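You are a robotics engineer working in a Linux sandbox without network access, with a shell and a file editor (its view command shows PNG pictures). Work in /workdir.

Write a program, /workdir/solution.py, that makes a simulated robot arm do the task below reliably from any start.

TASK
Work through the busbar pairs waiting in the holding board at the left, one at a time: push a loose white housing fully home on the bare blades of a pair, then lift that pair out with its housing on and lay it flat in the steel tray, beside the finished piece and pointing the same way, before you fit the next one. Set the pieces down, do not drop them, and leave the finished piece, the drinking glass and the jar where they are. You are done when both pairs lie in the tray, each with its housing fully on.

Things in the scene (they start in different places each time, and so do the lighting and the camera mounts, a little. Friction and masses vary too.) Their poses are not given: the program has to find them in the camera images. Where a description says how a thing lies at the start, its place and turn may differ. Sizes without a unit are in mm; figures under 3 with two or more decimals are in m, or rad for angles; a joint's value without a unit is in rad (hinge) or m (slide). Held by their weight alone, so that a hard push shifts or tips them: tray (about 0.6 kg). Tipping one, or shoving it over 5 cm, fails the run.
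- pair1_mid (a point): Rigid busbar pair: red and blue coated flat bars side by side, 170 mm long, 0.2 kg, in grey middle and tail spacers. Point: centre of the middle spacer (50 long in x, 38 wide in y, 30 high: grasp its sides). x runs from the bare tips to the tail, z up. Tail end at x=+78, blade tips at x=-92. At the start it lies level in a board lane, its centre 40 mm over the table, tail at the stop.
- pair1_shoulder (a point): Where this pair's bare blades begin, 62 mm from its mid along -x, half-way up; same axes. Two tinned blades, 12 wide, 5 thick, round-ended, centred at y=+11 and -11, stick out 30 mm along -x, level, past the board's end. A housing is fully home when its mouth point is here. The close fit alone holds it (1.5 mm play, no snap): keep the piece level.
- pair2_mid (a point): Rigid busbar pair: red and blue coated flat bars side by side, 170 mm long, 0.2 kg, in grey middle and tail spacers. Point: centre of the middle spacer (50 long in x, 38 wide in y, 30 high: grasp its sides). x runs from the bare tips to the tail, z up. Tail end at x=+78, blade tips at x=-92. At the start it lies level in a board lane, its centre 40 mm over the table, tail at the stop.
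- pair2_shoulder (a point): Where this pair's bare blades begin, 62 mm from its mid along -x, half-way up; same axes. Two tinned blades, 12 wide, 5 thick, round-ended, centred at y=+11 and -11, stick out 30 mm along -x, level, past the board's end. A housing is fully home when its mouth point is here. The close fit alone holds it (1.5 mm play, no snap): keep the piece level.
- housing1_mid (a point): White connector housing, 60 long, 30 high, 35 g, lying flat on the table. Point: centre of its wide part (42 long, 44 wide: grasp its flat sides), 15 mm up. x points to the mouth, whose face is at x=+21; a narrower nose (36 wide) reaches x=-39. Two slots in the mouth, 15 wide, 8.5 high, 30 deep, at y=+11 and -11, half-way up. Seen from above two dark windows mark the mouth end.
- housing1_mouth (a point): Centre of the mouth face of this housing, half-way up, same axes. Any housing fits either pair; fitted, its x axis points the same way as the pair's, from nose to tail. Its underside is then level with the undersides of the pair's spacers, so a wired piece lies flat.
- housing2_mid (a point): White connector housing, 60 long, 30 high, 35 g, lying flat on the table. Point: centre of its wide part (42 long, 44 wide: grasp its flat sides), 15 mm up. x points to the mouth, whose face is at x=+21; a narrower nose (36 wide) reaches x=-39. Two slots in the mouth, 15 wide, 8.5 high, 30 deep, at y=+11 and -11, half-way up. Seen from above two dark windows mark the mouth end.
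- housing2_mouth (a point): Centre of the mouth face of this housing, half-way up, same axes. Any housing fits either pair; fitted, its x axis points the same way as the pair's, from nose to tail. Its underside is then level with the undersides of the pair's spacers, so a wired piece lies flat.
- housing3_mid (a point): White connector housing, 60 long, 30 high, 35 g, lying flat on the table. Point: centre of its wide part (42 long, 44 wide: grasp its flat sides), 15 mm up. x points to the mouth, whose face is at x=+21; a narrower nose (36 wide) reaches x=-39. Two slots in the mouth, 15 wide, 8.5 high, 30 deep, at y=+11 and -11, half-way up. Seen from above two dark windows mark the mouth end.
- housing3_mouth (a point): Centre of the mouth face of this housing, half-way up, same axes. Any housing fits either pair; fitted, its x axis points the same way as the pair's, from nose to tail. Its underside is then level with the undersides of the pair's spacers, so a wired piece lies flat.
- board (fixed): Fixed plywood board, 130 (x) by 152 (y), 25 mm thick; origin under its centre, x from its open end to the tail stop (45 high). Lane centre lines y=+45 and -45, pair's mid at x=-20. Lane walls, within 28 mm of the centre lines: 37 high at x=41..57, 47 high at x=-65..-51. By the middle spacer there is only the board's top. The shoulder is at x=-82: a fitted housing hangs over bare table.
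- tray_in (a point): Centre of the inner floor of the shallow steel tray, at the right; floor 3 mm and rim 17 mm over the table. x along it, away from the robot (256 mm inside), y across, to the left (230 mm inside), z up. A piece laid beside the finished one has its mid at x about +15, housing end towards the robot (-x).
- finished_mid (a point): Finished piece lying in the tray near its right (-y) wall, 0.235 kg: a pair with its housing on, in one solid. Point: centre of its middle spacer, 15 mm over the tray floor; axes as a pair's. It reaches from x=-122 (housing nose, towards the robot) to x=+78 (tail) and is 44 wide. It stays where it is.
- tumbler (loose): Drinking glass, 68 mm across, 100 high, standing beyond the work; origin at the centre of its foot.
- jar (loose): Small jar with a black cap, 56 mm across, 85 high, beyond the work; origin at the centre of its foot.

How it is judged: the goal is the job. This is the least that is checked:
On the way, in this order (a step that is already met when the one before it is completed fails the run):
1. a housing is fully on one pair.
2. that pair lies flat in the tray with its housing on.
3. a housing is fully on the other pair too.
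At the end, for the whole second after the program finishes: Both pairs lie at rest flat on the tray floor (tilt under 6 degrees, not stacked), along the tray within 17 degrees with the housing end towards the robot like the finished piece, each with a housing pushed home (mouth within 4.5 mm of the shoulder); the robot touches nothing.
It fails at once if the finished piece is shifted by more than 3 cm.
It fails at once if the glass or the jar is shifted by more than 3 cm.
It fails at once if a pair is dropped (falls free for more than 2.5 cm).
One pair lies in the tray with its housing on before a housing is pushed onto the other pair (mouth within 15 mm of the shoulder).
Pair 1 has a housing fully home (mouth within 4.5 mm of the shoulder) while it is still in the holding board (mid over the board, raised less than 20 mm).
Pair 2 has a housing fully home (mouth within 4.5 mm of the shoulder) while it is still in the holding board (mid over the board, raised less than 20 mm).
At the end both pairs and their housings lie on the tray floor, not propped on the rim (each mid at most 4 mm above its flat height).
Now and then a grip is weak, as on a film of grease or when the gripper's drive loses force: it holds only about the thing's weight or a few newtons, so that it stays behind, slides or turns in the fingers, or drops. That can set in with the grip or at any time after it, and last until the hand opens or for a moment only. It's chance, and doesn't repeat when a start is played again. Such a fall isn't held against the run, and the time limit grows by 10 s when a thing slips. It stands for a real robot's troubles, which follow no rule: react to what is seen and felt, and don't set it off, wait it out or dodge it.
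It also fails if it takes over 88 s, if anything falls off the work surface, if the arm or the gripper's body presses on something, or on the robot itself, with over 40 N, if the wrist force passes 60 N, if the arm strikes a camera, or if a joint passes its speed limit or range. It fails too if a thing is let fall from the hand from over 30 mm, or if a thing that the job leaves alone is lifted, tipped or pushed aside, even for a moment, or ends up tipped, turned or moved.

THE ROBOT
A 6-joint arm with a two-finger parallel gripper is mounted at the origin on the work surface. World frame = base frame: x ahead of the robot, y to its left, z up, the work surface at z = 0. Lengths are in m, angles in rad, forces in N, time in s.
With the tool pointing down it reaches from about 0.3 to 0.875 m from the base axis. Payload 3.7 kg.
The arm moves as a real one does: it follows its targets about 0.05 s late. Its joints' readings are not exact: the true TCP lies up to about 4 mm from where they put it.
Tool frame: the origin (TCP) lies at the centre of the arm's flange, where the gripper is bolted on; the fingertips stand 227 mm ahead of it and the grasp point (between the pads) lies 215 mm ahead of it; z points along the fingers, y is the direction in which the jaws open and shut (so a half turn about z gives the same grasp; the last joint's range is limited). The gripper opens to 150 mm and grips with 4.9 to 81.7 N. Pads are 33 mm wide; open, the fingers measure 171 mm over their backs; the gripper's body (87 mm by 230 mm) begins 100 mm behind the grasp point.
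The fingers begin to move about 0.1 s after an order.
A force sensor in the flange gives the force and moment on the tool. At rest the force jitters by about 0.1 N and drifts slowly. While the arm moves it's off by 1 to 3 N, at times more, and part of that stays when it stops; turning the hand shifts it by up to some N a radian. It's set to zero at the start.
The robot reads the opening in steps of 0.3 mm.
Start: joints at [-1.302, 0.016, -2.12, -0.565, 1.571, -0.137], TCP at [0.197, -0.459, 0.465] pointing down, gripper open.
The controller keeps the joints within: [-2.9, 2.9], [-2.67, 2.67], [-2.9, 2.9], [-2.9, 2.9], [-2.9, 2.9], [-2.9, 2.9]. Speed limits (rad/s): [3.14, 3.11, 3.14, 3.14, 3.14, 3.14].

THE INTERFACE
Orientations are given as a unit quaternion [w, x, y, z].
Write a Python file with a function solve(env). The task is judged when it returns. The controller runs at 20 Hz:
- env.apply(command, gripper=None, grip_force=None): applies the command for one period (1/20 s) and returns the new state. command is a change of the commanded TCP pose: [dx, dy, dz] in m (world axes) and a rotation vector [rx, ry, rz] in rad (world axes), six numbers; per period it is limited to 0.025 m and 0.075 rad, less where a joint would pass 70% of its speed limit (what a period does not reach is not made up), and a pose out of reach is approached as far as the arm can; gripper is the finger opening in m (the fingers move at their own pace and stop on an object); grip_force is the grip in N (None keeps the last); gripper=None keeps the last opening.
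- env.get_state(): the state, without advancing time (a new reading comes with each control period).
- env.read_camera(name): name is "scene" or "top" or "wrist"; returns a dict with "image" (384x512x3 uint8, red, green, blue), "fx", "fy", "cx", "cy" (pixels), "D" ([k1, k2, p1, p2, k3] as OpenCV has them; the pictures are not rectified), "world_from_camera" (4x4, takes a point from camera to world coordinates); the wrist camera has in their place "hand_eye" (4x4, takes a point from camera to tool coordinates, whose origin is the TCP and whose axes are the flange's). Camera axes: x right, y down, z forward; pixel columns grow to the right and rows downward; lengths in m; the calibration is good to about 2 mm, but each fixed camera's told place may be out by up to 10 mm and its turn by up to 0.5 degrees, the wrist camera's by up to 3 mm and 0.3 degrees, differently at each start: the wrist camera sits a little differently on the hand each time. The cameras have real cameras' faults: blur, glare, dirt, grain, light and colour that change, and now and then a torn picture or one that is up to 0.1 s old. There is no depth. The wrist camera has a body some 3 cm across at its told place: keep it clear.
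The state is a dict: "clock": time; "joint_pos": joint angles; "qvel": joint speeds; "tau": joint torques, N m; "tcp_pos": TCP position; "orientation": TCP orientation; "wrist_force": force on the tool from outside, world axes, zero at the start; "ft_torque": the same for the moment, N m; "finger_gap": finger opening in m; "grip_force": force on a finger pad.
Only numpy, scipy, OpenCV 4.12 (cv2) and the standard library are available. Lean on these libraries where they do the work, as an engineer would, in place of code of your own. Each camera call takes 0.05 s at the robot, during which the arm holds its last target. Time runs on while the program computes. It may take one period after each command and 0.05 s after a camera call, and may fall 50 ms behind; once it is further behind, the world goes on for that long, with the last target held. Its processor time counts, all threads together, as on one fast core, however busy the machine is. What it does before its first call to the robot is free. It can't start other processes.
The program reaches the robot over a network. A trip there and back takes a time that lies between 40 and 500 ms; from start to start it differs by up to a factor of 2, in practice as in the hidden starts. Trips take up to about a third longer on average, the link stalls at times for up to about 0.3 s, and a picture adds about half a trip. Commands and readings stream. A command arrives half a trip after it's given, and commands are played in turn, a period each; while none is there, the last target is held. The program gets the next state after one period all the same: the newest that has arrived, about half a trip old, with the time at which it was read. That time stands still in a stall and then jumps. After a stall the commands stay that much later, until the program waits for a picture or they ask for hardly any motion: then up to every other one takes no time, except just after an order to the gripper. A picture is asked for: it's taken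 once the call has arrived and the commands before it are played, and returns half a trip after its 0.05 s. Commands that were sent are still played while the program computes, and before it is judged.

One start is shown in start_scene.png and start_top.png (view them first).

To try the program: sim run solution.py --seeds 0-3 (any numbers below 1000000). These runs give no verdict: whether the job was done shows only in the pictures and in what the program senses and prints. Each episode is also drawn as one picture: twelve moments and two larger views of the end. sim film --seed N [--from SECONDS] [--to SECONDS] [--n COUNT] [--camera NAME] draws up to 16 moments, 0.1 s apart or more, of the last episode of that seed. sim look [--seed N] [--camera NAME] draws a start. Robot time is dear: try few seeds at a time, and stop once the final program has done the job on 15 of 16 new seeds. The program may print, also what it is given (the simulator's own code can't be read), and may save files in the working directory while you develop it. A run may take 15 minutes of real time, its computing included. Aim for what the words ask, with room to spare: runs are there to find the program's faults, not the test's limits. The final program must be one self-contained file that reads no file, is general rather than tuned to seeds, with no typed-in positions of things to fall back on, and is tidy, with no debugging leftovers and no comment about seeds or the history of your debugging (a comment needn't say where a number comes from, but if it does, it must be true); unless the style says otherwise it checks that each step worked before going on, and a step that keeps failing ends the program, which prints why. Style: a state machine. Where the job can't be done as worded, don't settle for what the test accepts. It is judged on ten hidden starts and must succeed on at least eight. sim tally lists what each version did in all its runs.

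```bash
cd /workdir; ls -la; sim --help; nproc; python3 -V
```

View /workdir/start_scene.png

View /workdir/start_top.png

```text
total 440
drwxr-xr-x  3 agent agent   4096 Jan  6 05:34 .
drwxr-xr-x 23 root  root    4096 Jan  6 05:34 ..
drwxr-xr-x  2 agent agent   4096 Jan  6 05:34 pics
-rw-r--r--  1 agent agent 233388 Jan  1  1970 start_scene.png
-rw-r--r--  1 agent agent 204585 Jan  1  1970 start_top.png
usage: sim [-h] {run,look,film,tally} ...

positional arguments:
  {run,look,film,tally}

options:
  -h, --help            show this help message and exit
4
Python 3.13.15
```

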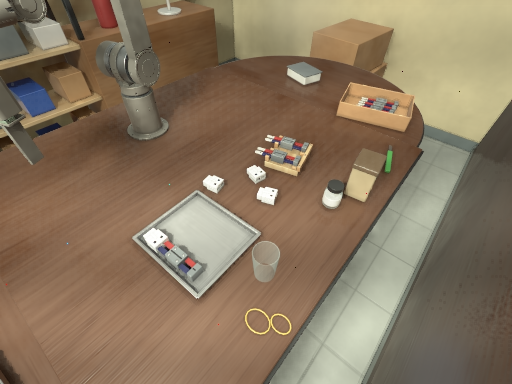

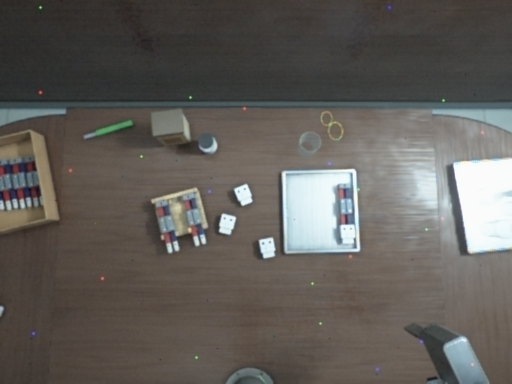

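```bash
cd /workdir; for c in run look film tally; do sim $c --help; done; ls pics; python3 -c "import cv2,scipy,numpy;print(cv2.__version__,scipy.__version__,numpy.__version__)"; pip list 2>/dev/null
```

```bash
cd /workdir; for s in 1 2 3 4 5 6; do sim look --seed $s --camera top; done; sim look --seed 1 --camera wrist; ls pics
```

```text
usage: sim run [-h] [--seeds SEEDS] [--film] program

positional arguments:
  program

options:
  -h, --help     show this help message and exit
  --seeds SEEDS
  --film
usage: sim look [-h] [--seed SEED] [--camera CAMERA]

options:
  -h, --help       show this help message and exit
  --seed SEED
  --camera CAMERA
usage: sim film [-h] [--seed SEED] [--from START] [--to STOP] [--n N]
                [--camera CAMERA]

options:
  -h, --help       show this help message and exit
  --seed SEED
  --from START
  --to STOP
  --n N
  --camera CAMERA
usage: sim tally [-h] [program]

positional arguments:
  program

options:
  -h, --help  show this help message and exit
4.12.0 1.16.1 2.3.5
```

```text
picture: /workdir/pics/look_1.png
picture: /workdir/pics/look_2.png
picture: /workdir/pics/look_3.png
picture: /workdir/pics/look_4.png
picture: /workdir/pics/look_5.png
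picture: /workdir/pics/look_6.png
picture: /workdir/pics/look_7.png
look_1.png
look_2.png
look_3.png
look_4.png
look_5.png
look_6.png
look_7.png
```

```bash
cd /workdir; python3 -c "
import cv2,numpy as np
im=[cv2.imread(f'pics/look_{i}.png') for i in range(1,8)]
print([i.shape for i in im])
cv2.imwrite('m.png',np.vstack([np.hstack(im[0:3]),np.hstack(im[3:6])]))"
```

View /workdir/m.png

View /workdir/pics/look_7.png

```text
[(384, 512, 3), (384, 512, 3), (384, 512, 3), (384, 512, 3), (384, 512, 3), (384, 512, 3), (384, 512, 3)]
```

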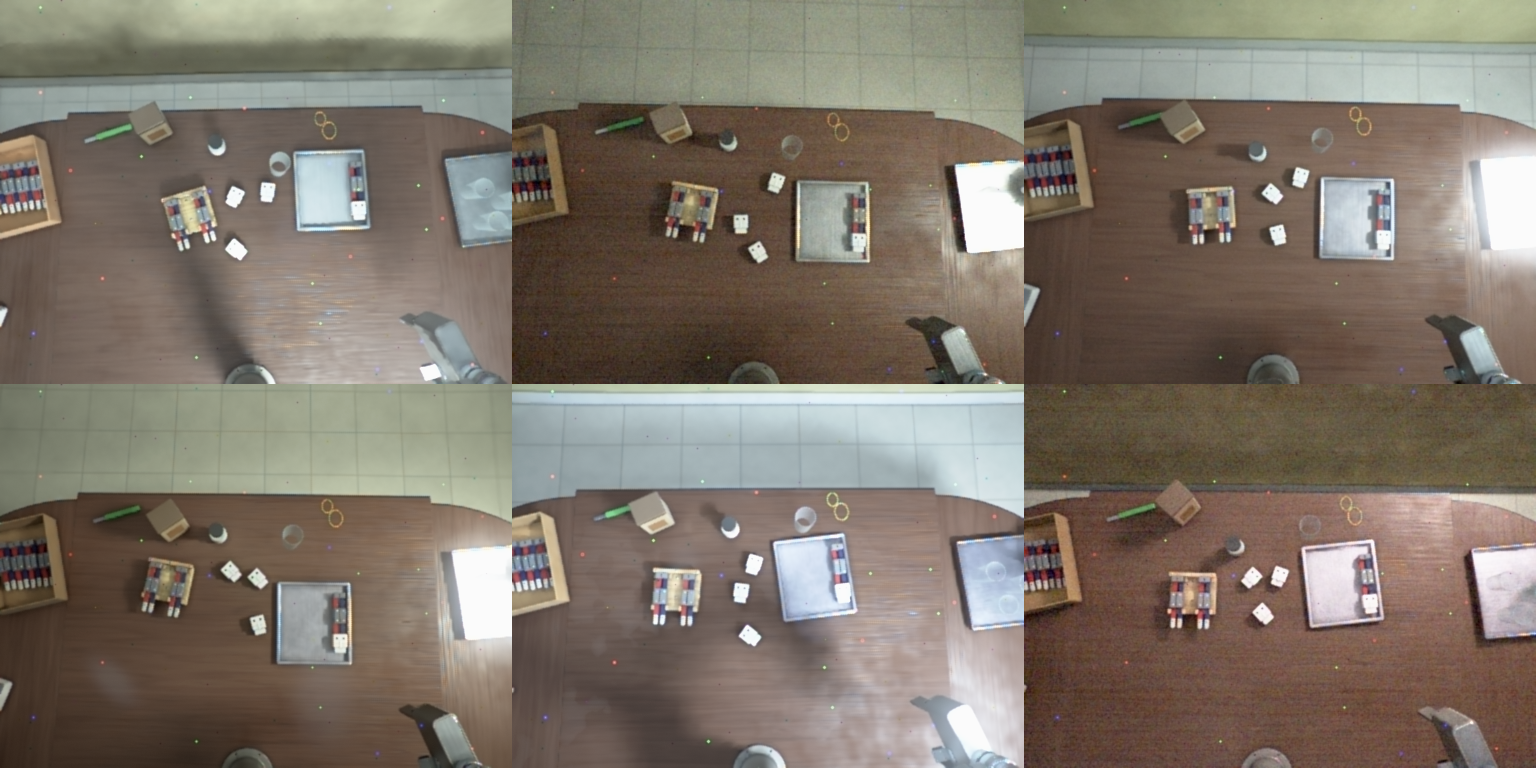

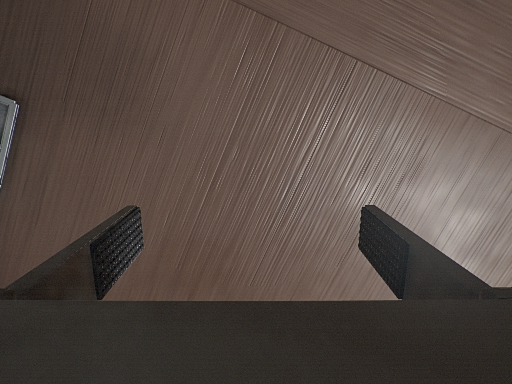

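```bash
cd /workdir; mkdir -p d; cat > p0.py <<'E'
import numpy as np, pickle, time
def solve(env):
    np.set_printoptions(precision=4,suppress=True)
    s=env.get_state(); print(s)
    out={}
    for n in ['top','scene','wrist']:
        c=env.read_camera(n); out[n]=c
        print(n,{k:v for k,v in c.items() if k!='image'}, env.get_state()['clock'])
    for i in range(25):
        s=env.apply([0.01 if i<10 else 0,0,0,0,0,0],gripper=0.06 if i==0 else None)
        print(i,round(s['clock'],3),s['tcp_pos'],s['finger_gap'],s['wrist_force'])
    pickle.dump(out,open('d/p0.pkl','wb'))
E
sim run p0.py --seeds 1
```

```text
seed 1: ran (2.98 s)
  peaks (forces smoothed over 0.04 s; joint_speed as a share of its limit): {'wrist_N': 2.58, 'joint_speed': 0.13}
  printed:
    {'clock': 0.0, 'joint_pos': array([-1.3018,  0.0162, -2.1205, -0.5643,  1.5708, -0.1368]), 'qvel': array([-0.0008, -0.002 , -0.0025, -0.0006,  0.0025,  0.0021]), 'tau': array([  0.0102, -21.0162,  16.7245,  -4.7607,   0.0085,   0.0089]), 'tcp_pos': array([ 0.1973, -0.4592,  0.4648]), 'orientation': array([-0.0005,  0.8351, -0.5501, -0.0006]), 'wrist_force': array([0., 0., 0.]), 'ft_torque': array([0.0075, 0.005 , 0.0028]), 'grip_force': 0.0, 'finger_gap': 0.15006}
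    top {'fx': 350.6773333333333, 'fy': 350.6773333333333, 'cx': 255.5, 'cy': 191.5, 'D': array([-0.05,  0.06,  0.  ,  0.  ,  0.  ]), 'world_from_camera': array([[-0.0199, -0.9896,  0.1425,  0.4717],
           [-0.9998,  0.0205,  0.0034, -0.0228],
           [-0.0063, -0.1424, -0.9898,  1.2062],
           [ 0.    ,  0.    ,  0.    ,  1.    ]])} 0.1083
    scene {'fx': 269.36888888888893, 'fy': 269.36888888888893, 'cx': 255.5, 'cy': 191.5, 'D': array([ 0.003 , -0.0001,  0.    ,  0.    ,  0.    ]), 'world_from_camera': array([[ 0.7819,  0.4494, -0.4321,  1.0081],
           [ 0.6233, -0.5539,  0.5519, -0.4939],
           [ 0.0087, -0.7009, -0.7133,  0.6627],
           [ 0.    ,  0.    ,  0.    ,  1.    ]])} 0.2417
    wrist {'fx': 314.77600000000007, 'fy': 314.29600000000005, 'cx': 253.988, 'cy': 188.924, 'D': array([-0.0539,  0.0594, -0.0003,  0.0005, -0.0197]), 'hand_eye': array([[ 0.0002, -0.9732, -0.23  ,  0.074 ],
           [ 1.    ,  0.0003, -0.0004,  0.0009],
           [ 0.0004, -0.23  ,  0.9732,  0.0202],
           [ 0.    ,  0.    ,  0.    ,  1.    ]])} 0.375
    0 0.425 [ 0.1973 -0.4591  0.4649] 0.15006 [-0.1033  0.1108 -0.1827]
    1 0.475 [ 0.1986 -0.459   0.465 ] 0.15006 [-3.2839  0.6413  0.0192]
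    2 0.525 [ 0.2059 -0.4588  0.4656] 0.15006 [-1.7462  1.2834  0.454 ]
    3 0.575 [ 0.2164 -0.4589  0.4662] 0.146095 [0.5683 1.0973 0.9429]
    4 0.625 [ 0.2273 -0.459   0.4665] 0.13907999999999998 [0.0756 0.8238 0.4428]
    5 0.675 [ 0.2372 -0.459   0.4664] 0.130845 [-0.3102  0.3644 -0.5132]
    6 0.725 [ 0.2465 -0.4589  0.4662] 0.122305 [-0.8349  0.2509 -1.6814]
    7 0.775 [ 0.2564 -0.4588  0.4661] 0.11345999999999999 [-0.2018  1.1172 -1.3625]
    8 0.825 [ 0.2665 -0.4588  0.4661] 0.104615 [-0.2437  0.8112 -0.4326]
    9 0.875 [ 0.2765 -0.4588  0.4661] 0.09577 [-0.6083  0.7634 -0.2579]
    10 0.925 [ 0.2866 -0.4588  0.4661] 0.086925 [-0.9277  0.893  -0.7982]
    11 0.975 [ 0.2958 -0.4589  0.4661] 0.07808 [3.7862 0.4758 0.1964]
    12 1.025 [ 0.2994 -0.4591  0.4659] 0.06923499999999999 [ 1.4631 -0.2489  0.4085]
    13 1.075 [ 0.2991 -0.4591  0.4655] 0.063135 [0.0915 0.2137 0.4538]
    14 1.125 [ 0.2983 -0.4591  0.4651] 0.061 [ 0.5786  0.304  -0.3275]
    15 1.175 [ 0.2977 -0.4592  0.4651] 0.06039 [ 0.1889  0.7017 -0.1173]
    16 1.225 [ 0.2973 -0.4593  0.4652] 0.060085 [0.1828 0.4251 0.5585]
    17 1.275 [ 0.2971 -0.4594  0.4653] 0.060085 [0.4588 0.6296 0.5244]
    18 1.325 [ 0.297  -0.4594  0.4653] 0.060085 [0.3208 0.8564 0.6871]
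    19 1.375 [ 0.297  -0.4594  0.4654] 0.060085 [0.3591 0.6307 0.747 ]
    20 1.425 [ 0.297  -0.4594  0.4654] 0.060085 [0.5006 0.532  0.7565]
    21 1.475 [ 0.297  -0.4594  0.4653] 0.060085 [0.6479 0.5894 0.8989]
    22 1.525 [ 0.297  -0.4594  0.4653] 0.060085 [0.5767 0.3803 0.8311]
    23 1.575 [ 0.297  -0.4594  0.4653] 0.060085 [0.616  0.4572 0.76  ]
    24 1.625 [ 0.297  -0.4594  0.4653] 0.060085 [0.4868 0.412  0.9563]
seed 1 drawn, picture: /workdir/pics/film_1_1.png
1 run
```

```bash
cd /workdir; cat > p1.py <<'E'
import numpy as np, pickle, cv2
from scipy.spatial.transform import Rotation as Rot
def down(yaw): return Rot.from_euler('z',yaw)*Rot.from_euler('x',np.pi)
def solve(env):
    np.set_printoptions(precision=4,suppress=True)
    s=env.get_state(); out=[]
    def rot(s): return Rot.from_quat(s['orientation'],scalar_first=True)
    cur=[s['tcp_pos'].copy(),rot(s)]
    def snap(n,tag):
        t=env.get_state()['clock'];c=env.read_camera(n); s=env.get_state(); out.append((tag,n,c,s)); print(tag,round(t,2),round(s['clock'],2),s['tcp_pos']-cur[0],(rot(s)*cur[1].inv()).as_rotvec(),s['wrist_force']); return c
    def go(p,yaw,g=None):
        p=np.array(p,float)+[0,0,.215]; R=down(yaw); d=p-cur[0]; w=(R*cur[1].inv()).as_rotvec()
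        n=int(max(np.linalg.norm(d)/.02*1.6,np.linalg.norm(w)/.06*1.6,np.sqrt(np.linalg.norm(d))*35,4))
        u=np.diff(.5-.5*np.cos(np.linspace(0,np.pi,n+1)))
        for k in u: env.apply(np.r_[d*k,w*k],gripper=g)
        for i in range(6): env.apply(np.zeros(6))
        cur[:]=[p,R]
    c=snap('top','top')
    def bp(u,v,z):
        T=c['world_from_camera']; r=T[:3,:3]@[(u-c['cx'])/c['fx'],(v-c['cy'])/c['fy'],1]; return T[:3,3]+r*(z-T[2,3])/r[2]
    B=bp(189,218,.05);H=bp(235,196,.03);T=bp(331,190,0);print(B,H,T)
    go([T[0]-.02,T[1],.2],0); snap('wrist','tray')
    go([.52,.08,.25],0); snap('wrist','over')
    go([H[0],H[1],.10],-.5,.07); snap('wrist','h10')
    go([H[0],H[1],.055],-.5); snap('wrist','h05')
    go([B[0],B[1],.16],.27); snap('wrist','b16')
    go([B[0]-.04,B[1],.09],.27); snap('wrist','b09')
    go([B[0]-.13,B[1]-.08,.09],.27);
    go([B[0]-.13,B[1]-.08,.045],.27,.044); snap('wrist','ins')
    snap('scene','sc');snap('top','top2')
    pickle.dump(out,open('d/p1.pkl','wb'))
E
sim run p1.py --seeds 1; python3 -c "
import pickle,cv2,numpy as np
o=pickle.load(open('d/p1.pkl','rb'))
im=[cv2.resize(c['image'][...,::-1],None,fx=2,fy=2,interpolation=cv2.INTER_CUBIC) for t,n,c,s in o]
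cv2.imwrite('m.png',np.vstack([np.hstack(im[1:3]),np.hstack(im[3:5])]))
cv2.imwrite('m2.png',np.vstack([np.hstack(im[5:7]),np.hstack(im[7:9])]))"
```

View /workdir/m.png

View /workdir/m2.png

```text
seed 1: ran (11.92 s)
  peaks (forces smoothed over 0.04 s; joint_speed as a share of its limit): {'wrist_N': 2.48, 'joint_speed': 0.34}
  printed:
    top 0.0 0.11 [-0.      0.      0.0001] [-0.0001 -0.      0.    ] [ 0.1276 -0.0751  0.0068]
    [0.5544 0.2022 0.05  ] [0.6271 0.0509 0.03  ] [ 0.6452 -0.2809  0.    ]
    tray 2.26 2.4 [ 0.0001 -0.0001  0.0003] [-0.0001 -0.0012  0.0001] [ 1.7056  6.0835 -0.2271]
    over 4.2 4.34 [-0.0002 -0.0004  0.0006] [-0.0001 -0.0015 -0.0003] [ 1.7064  5.9434 -0.5163]
    h10 5.39 5.53 [ 0.0001 -0.0007  0.0021] [-0.0011 -0.0037 -0.0008] [2.0569 2.8942 0.2204]
    h05 6.17 6.32 [ 0.     -0.0002  0.0018] [-0.0011 -0.0032 -0.0001] [ 1.0485  3.41   -0.4887]
    b16 7.62 7.75 [ 0.     -0.0003  0.0007] [ 0.     -0.0017 -0.0002] [2.0496 6.7841 0.4607]
    b09 8.5 8.64 [ 0.0007 -0.0003  0.0015] [ 0.0007 -0.0034 -0.0003] [1.0089 7.1052 0.0367]
    ins 10.19 10.33 [0.0003 0.     0.0021] [ 0.0007 -0.0052  0.0004] [ 1.8671  6.9039 -0.6902]
    sc 10.33 10.46 [0.0002 0.     0.0021] [ 0.0007 -0.0051  0.0004] [ 1.832   6.9704 -0.5904]
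    top2 10.46 10.59 [0.0002 0.     0.0021] [ 0.0007 -0.0051  0.0004] [ 1.7906  6.8554 -0.5908]
seed 1 drawn, picture: /workdir/pics/film_2_1.png
1 run
```

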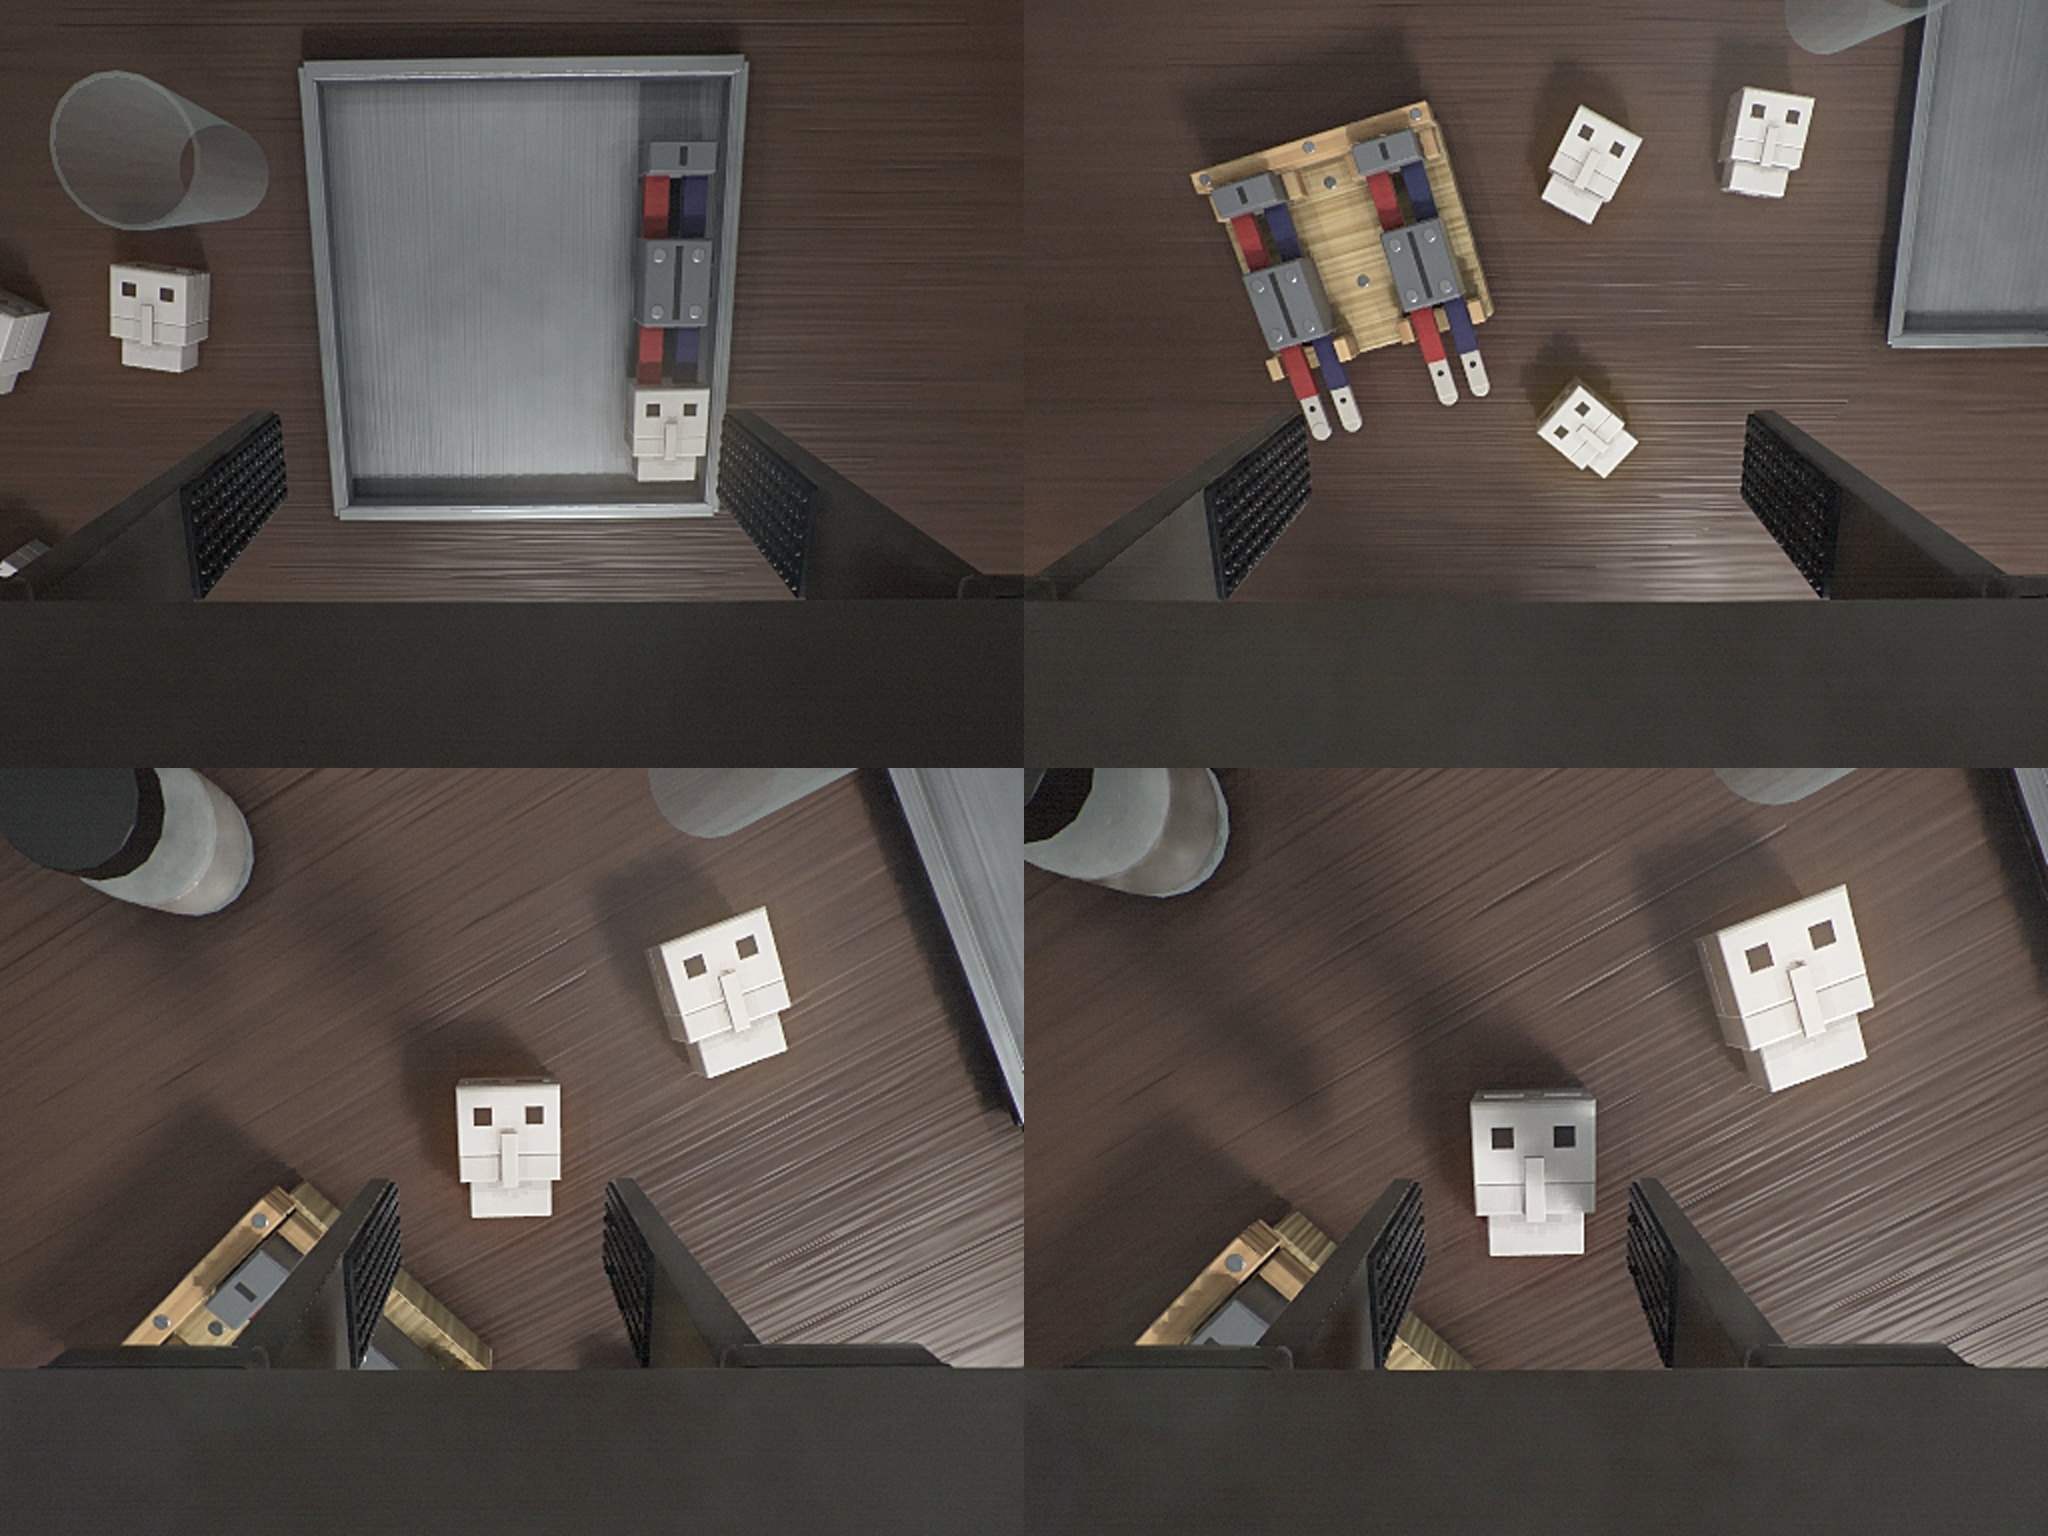

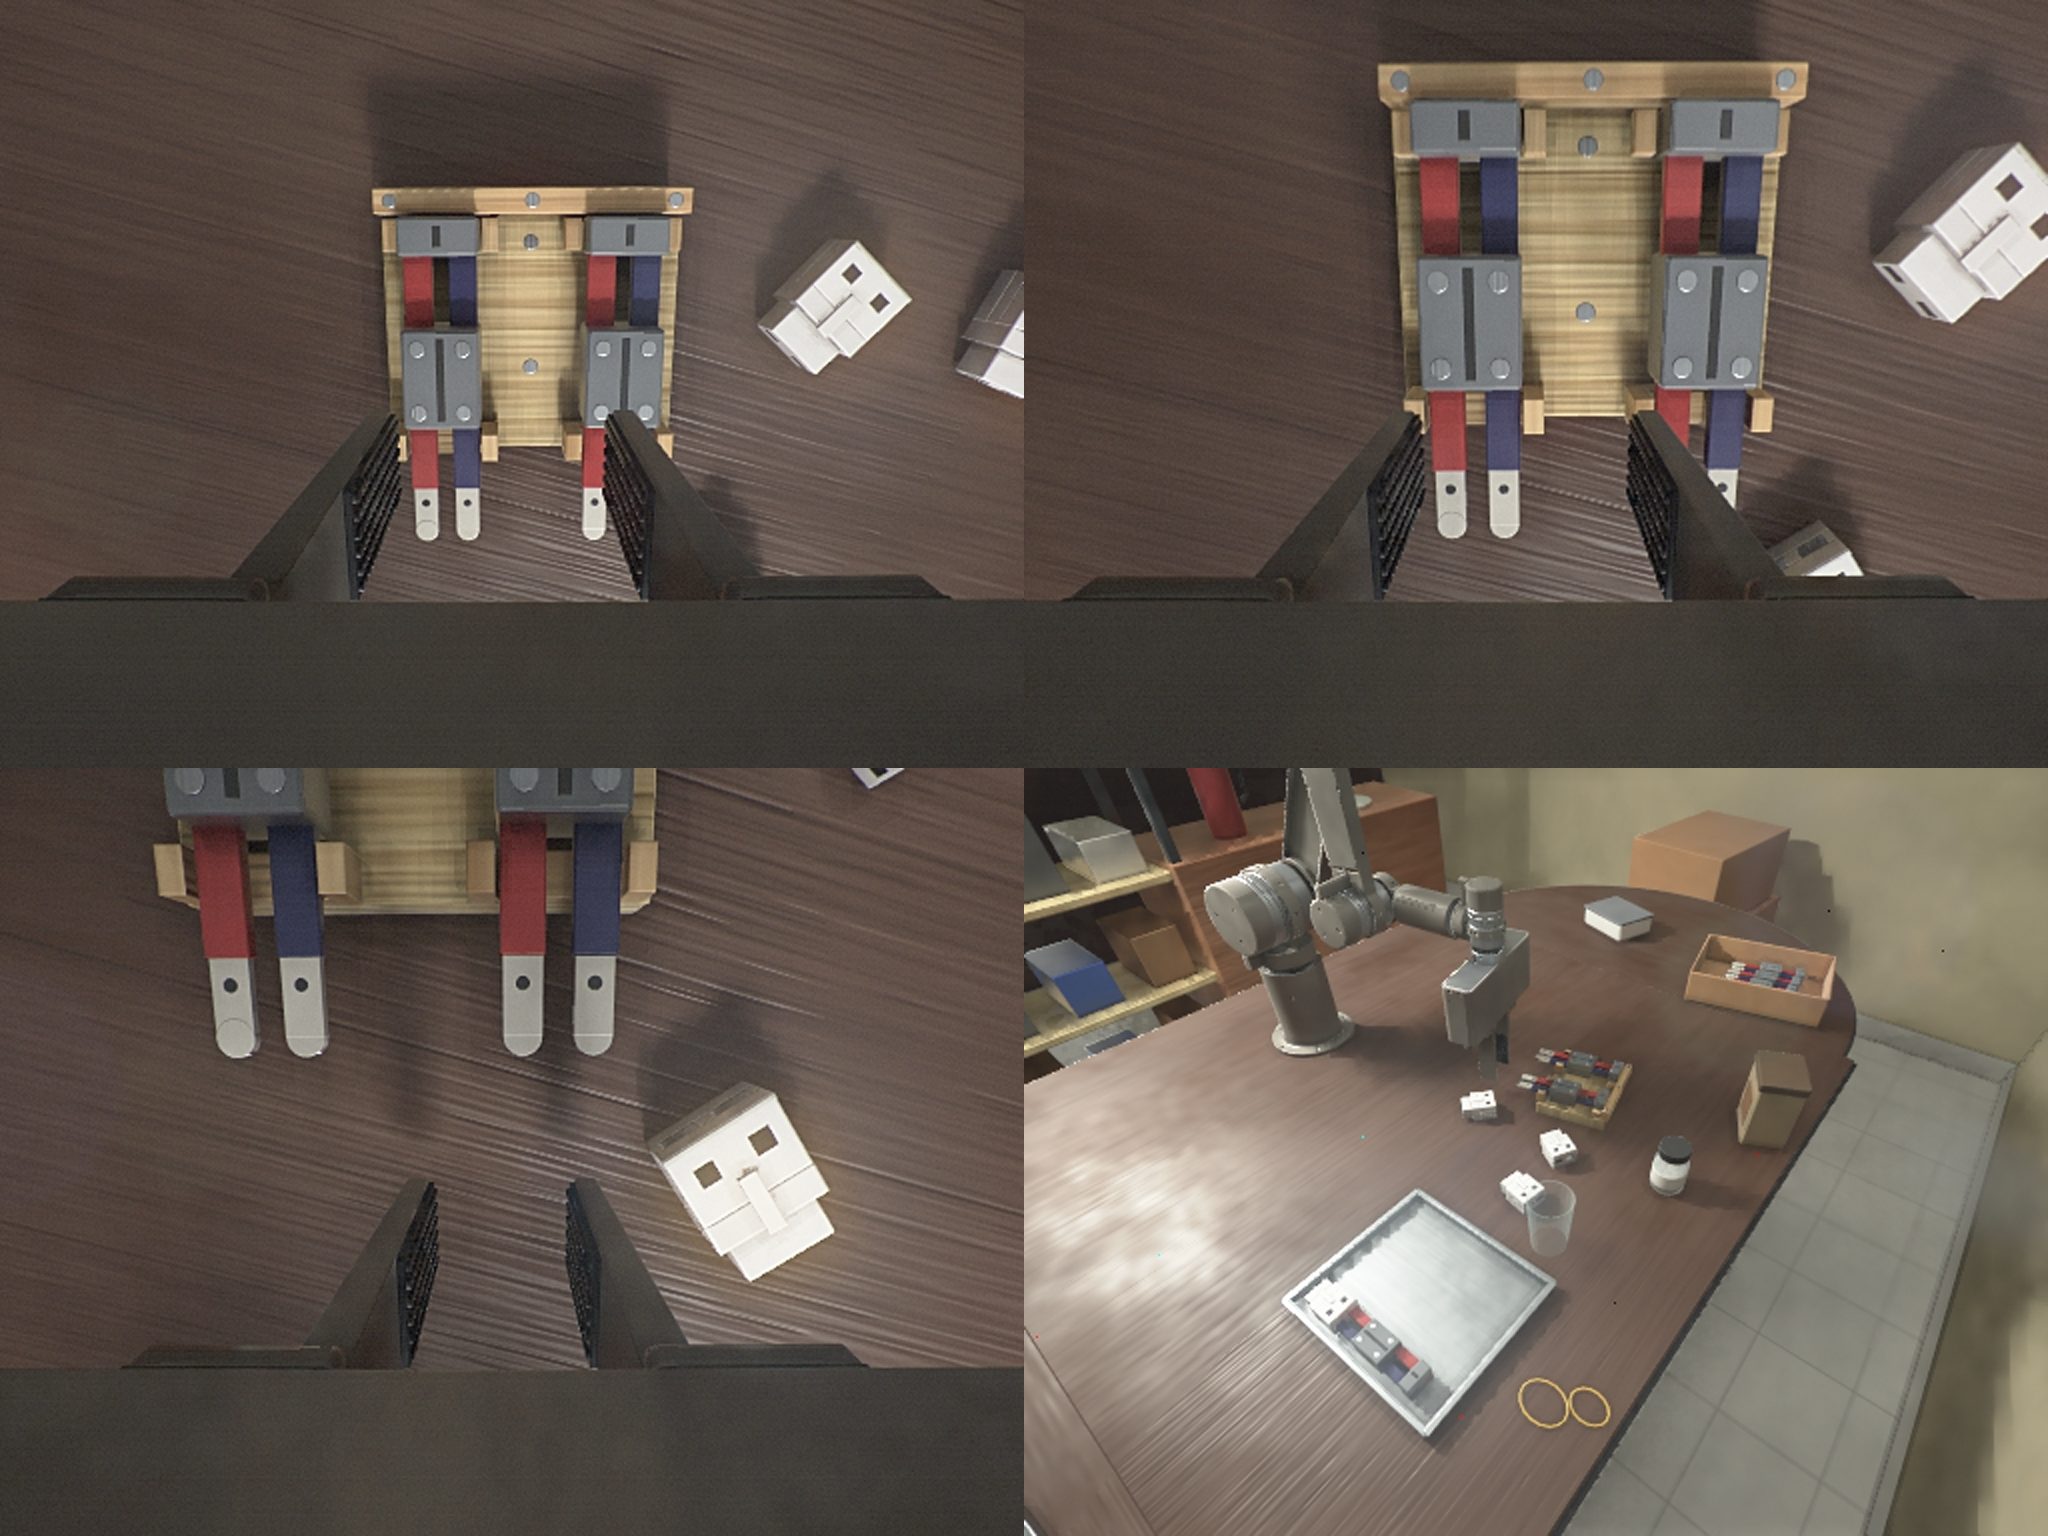

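```bash
cd /workdir; cat > geo.py <<'E'
import pickle,cv2,numpy as np
from scipy.spatial.transform import Rotation as Rot
o={t:(c,s) for t,n,c,s in pickle.load(open('d/p1.pkl','rb'))}
def cam(t):
    c,s=o[t]
    if 'hand_eye' in c:
        T=np.eye(4);T[:3,:3]=Rot.from_quat(s['orientation'],scalar_first=True).as_matrix();T[:3,3]=s['tcp_pos'];T=T@c['hand_eye']
    else:T=c['world_from_camera']
    return c['image'],np.array([[c['fx'],0,c['cx']],[0,c['fy'],c['cy']],[0,0,1]]),c['D'],T
def ortho(t,x,y,yaw,z,hx,hy,r):
    im,K,D,T=cam(t);a,b=np.meshgrid(np.arange(hx,-hx-1e-9,-r),np.arange(hy,-hy-1e-9,-r),indexing='ij')
    P=np.stack([x+a*np.cos(yaw)-b*np.sin(yaw),y+a*np.sin(yaw)+b*np.cos(yaw),a*0+z],-1).reshape(-1,3)
    Pc=(P-T[:3,3])@T[:3,:3];uv=cv2.projectPoints(Pc,np.zeros(3),np.zeros(3),K,D)[0].reshape(*a.shape,2).astype('f4')
    I=cv2.remap(im,uv,None,cv2.INTER_CUBIC)[...,::-1].copy()
    n=int(round(.01/r))
    I[int(round(hx/r))%n::n,::4]=(0,255,0);I[::4,int(round(hy/r))%n::n]=(0,255,0)
    return I
def ray(t,u,v):
    im,K,D,T=cam(t);p=cv2.undistortPoints(np.array([[[u,v]]],float),K,D).ravel();d=T[:3,:3]@[p[0],p[1],1];return T[:3,3],d/np.linalg.norm(d)
def tri(obs):
    A=0;b=0
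    for t,u,v in obs:
        c,d=ray(t,u/2-.25,v/2-.25);M=np.eye(3)-np.outer(d,d);A=A+M;b=b+M@c
    return np.linalg.solve(A,b)
if __name__=='__main__':
    np.set_printoptions(precision=4,suppress=True)
    w1=tri([('over',561.5,132.5),('h10',483,348.5),('h05',478.5,369.5),('b16',851.5,273)]);w2=tri([('over',593,149),('h10',534.5,346.5),('h05',540,368),('b16',878,303)]);print(w1,w2,np.linalg.norm(w1-w2))
    h1=tri([('over',289,409),('b16',426,502.5),('b09',426.5,489.5),('ins',230.5,217.5)]);h2=tri([('over',319,400),('b16',467,502.5),('b09',479.5,489.5),('ins',301.5,217)]);print(h1,h2,np.linalg.norm(h1-h2))
    m=(w1+w2)/2;d=w1-w2;yaw=np.arctan2(d[1],d[0])-np.pi/2
    A=ortho('h05',*m[:2],yaw,m[2],.06,.04,.000125)
    m=(h1+h2)/2;d=h1-h2;yaw=np.arctan2(d[1],d[0])-np.pi/2
    B=ortho('ins',*m[:2],yaw,m[2],.06,.04,.000125)
    c=m[:2]+.07*np.array([np.cos(yaw),np.sin(yaw)])
    C=ortho('b09',*c,yaw,m[2],.12,.04,.00025);E=ortho('b09',*c,yaw,m[2]+.0125,.12,.04,.00025)
    cv2.imwrite('m.png',np.hstack([A,B,C,E]))
E
python3 geo.py
```

View /workdir/m.png

```text
[0.6543 0.0464 0.0329] [0.6442 0.0268 0.0323] 0.022093582383072935
[0.4781 0.2255 0.0438] [0.4842 0.2044 0.0441] 0.02197480991551131
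```

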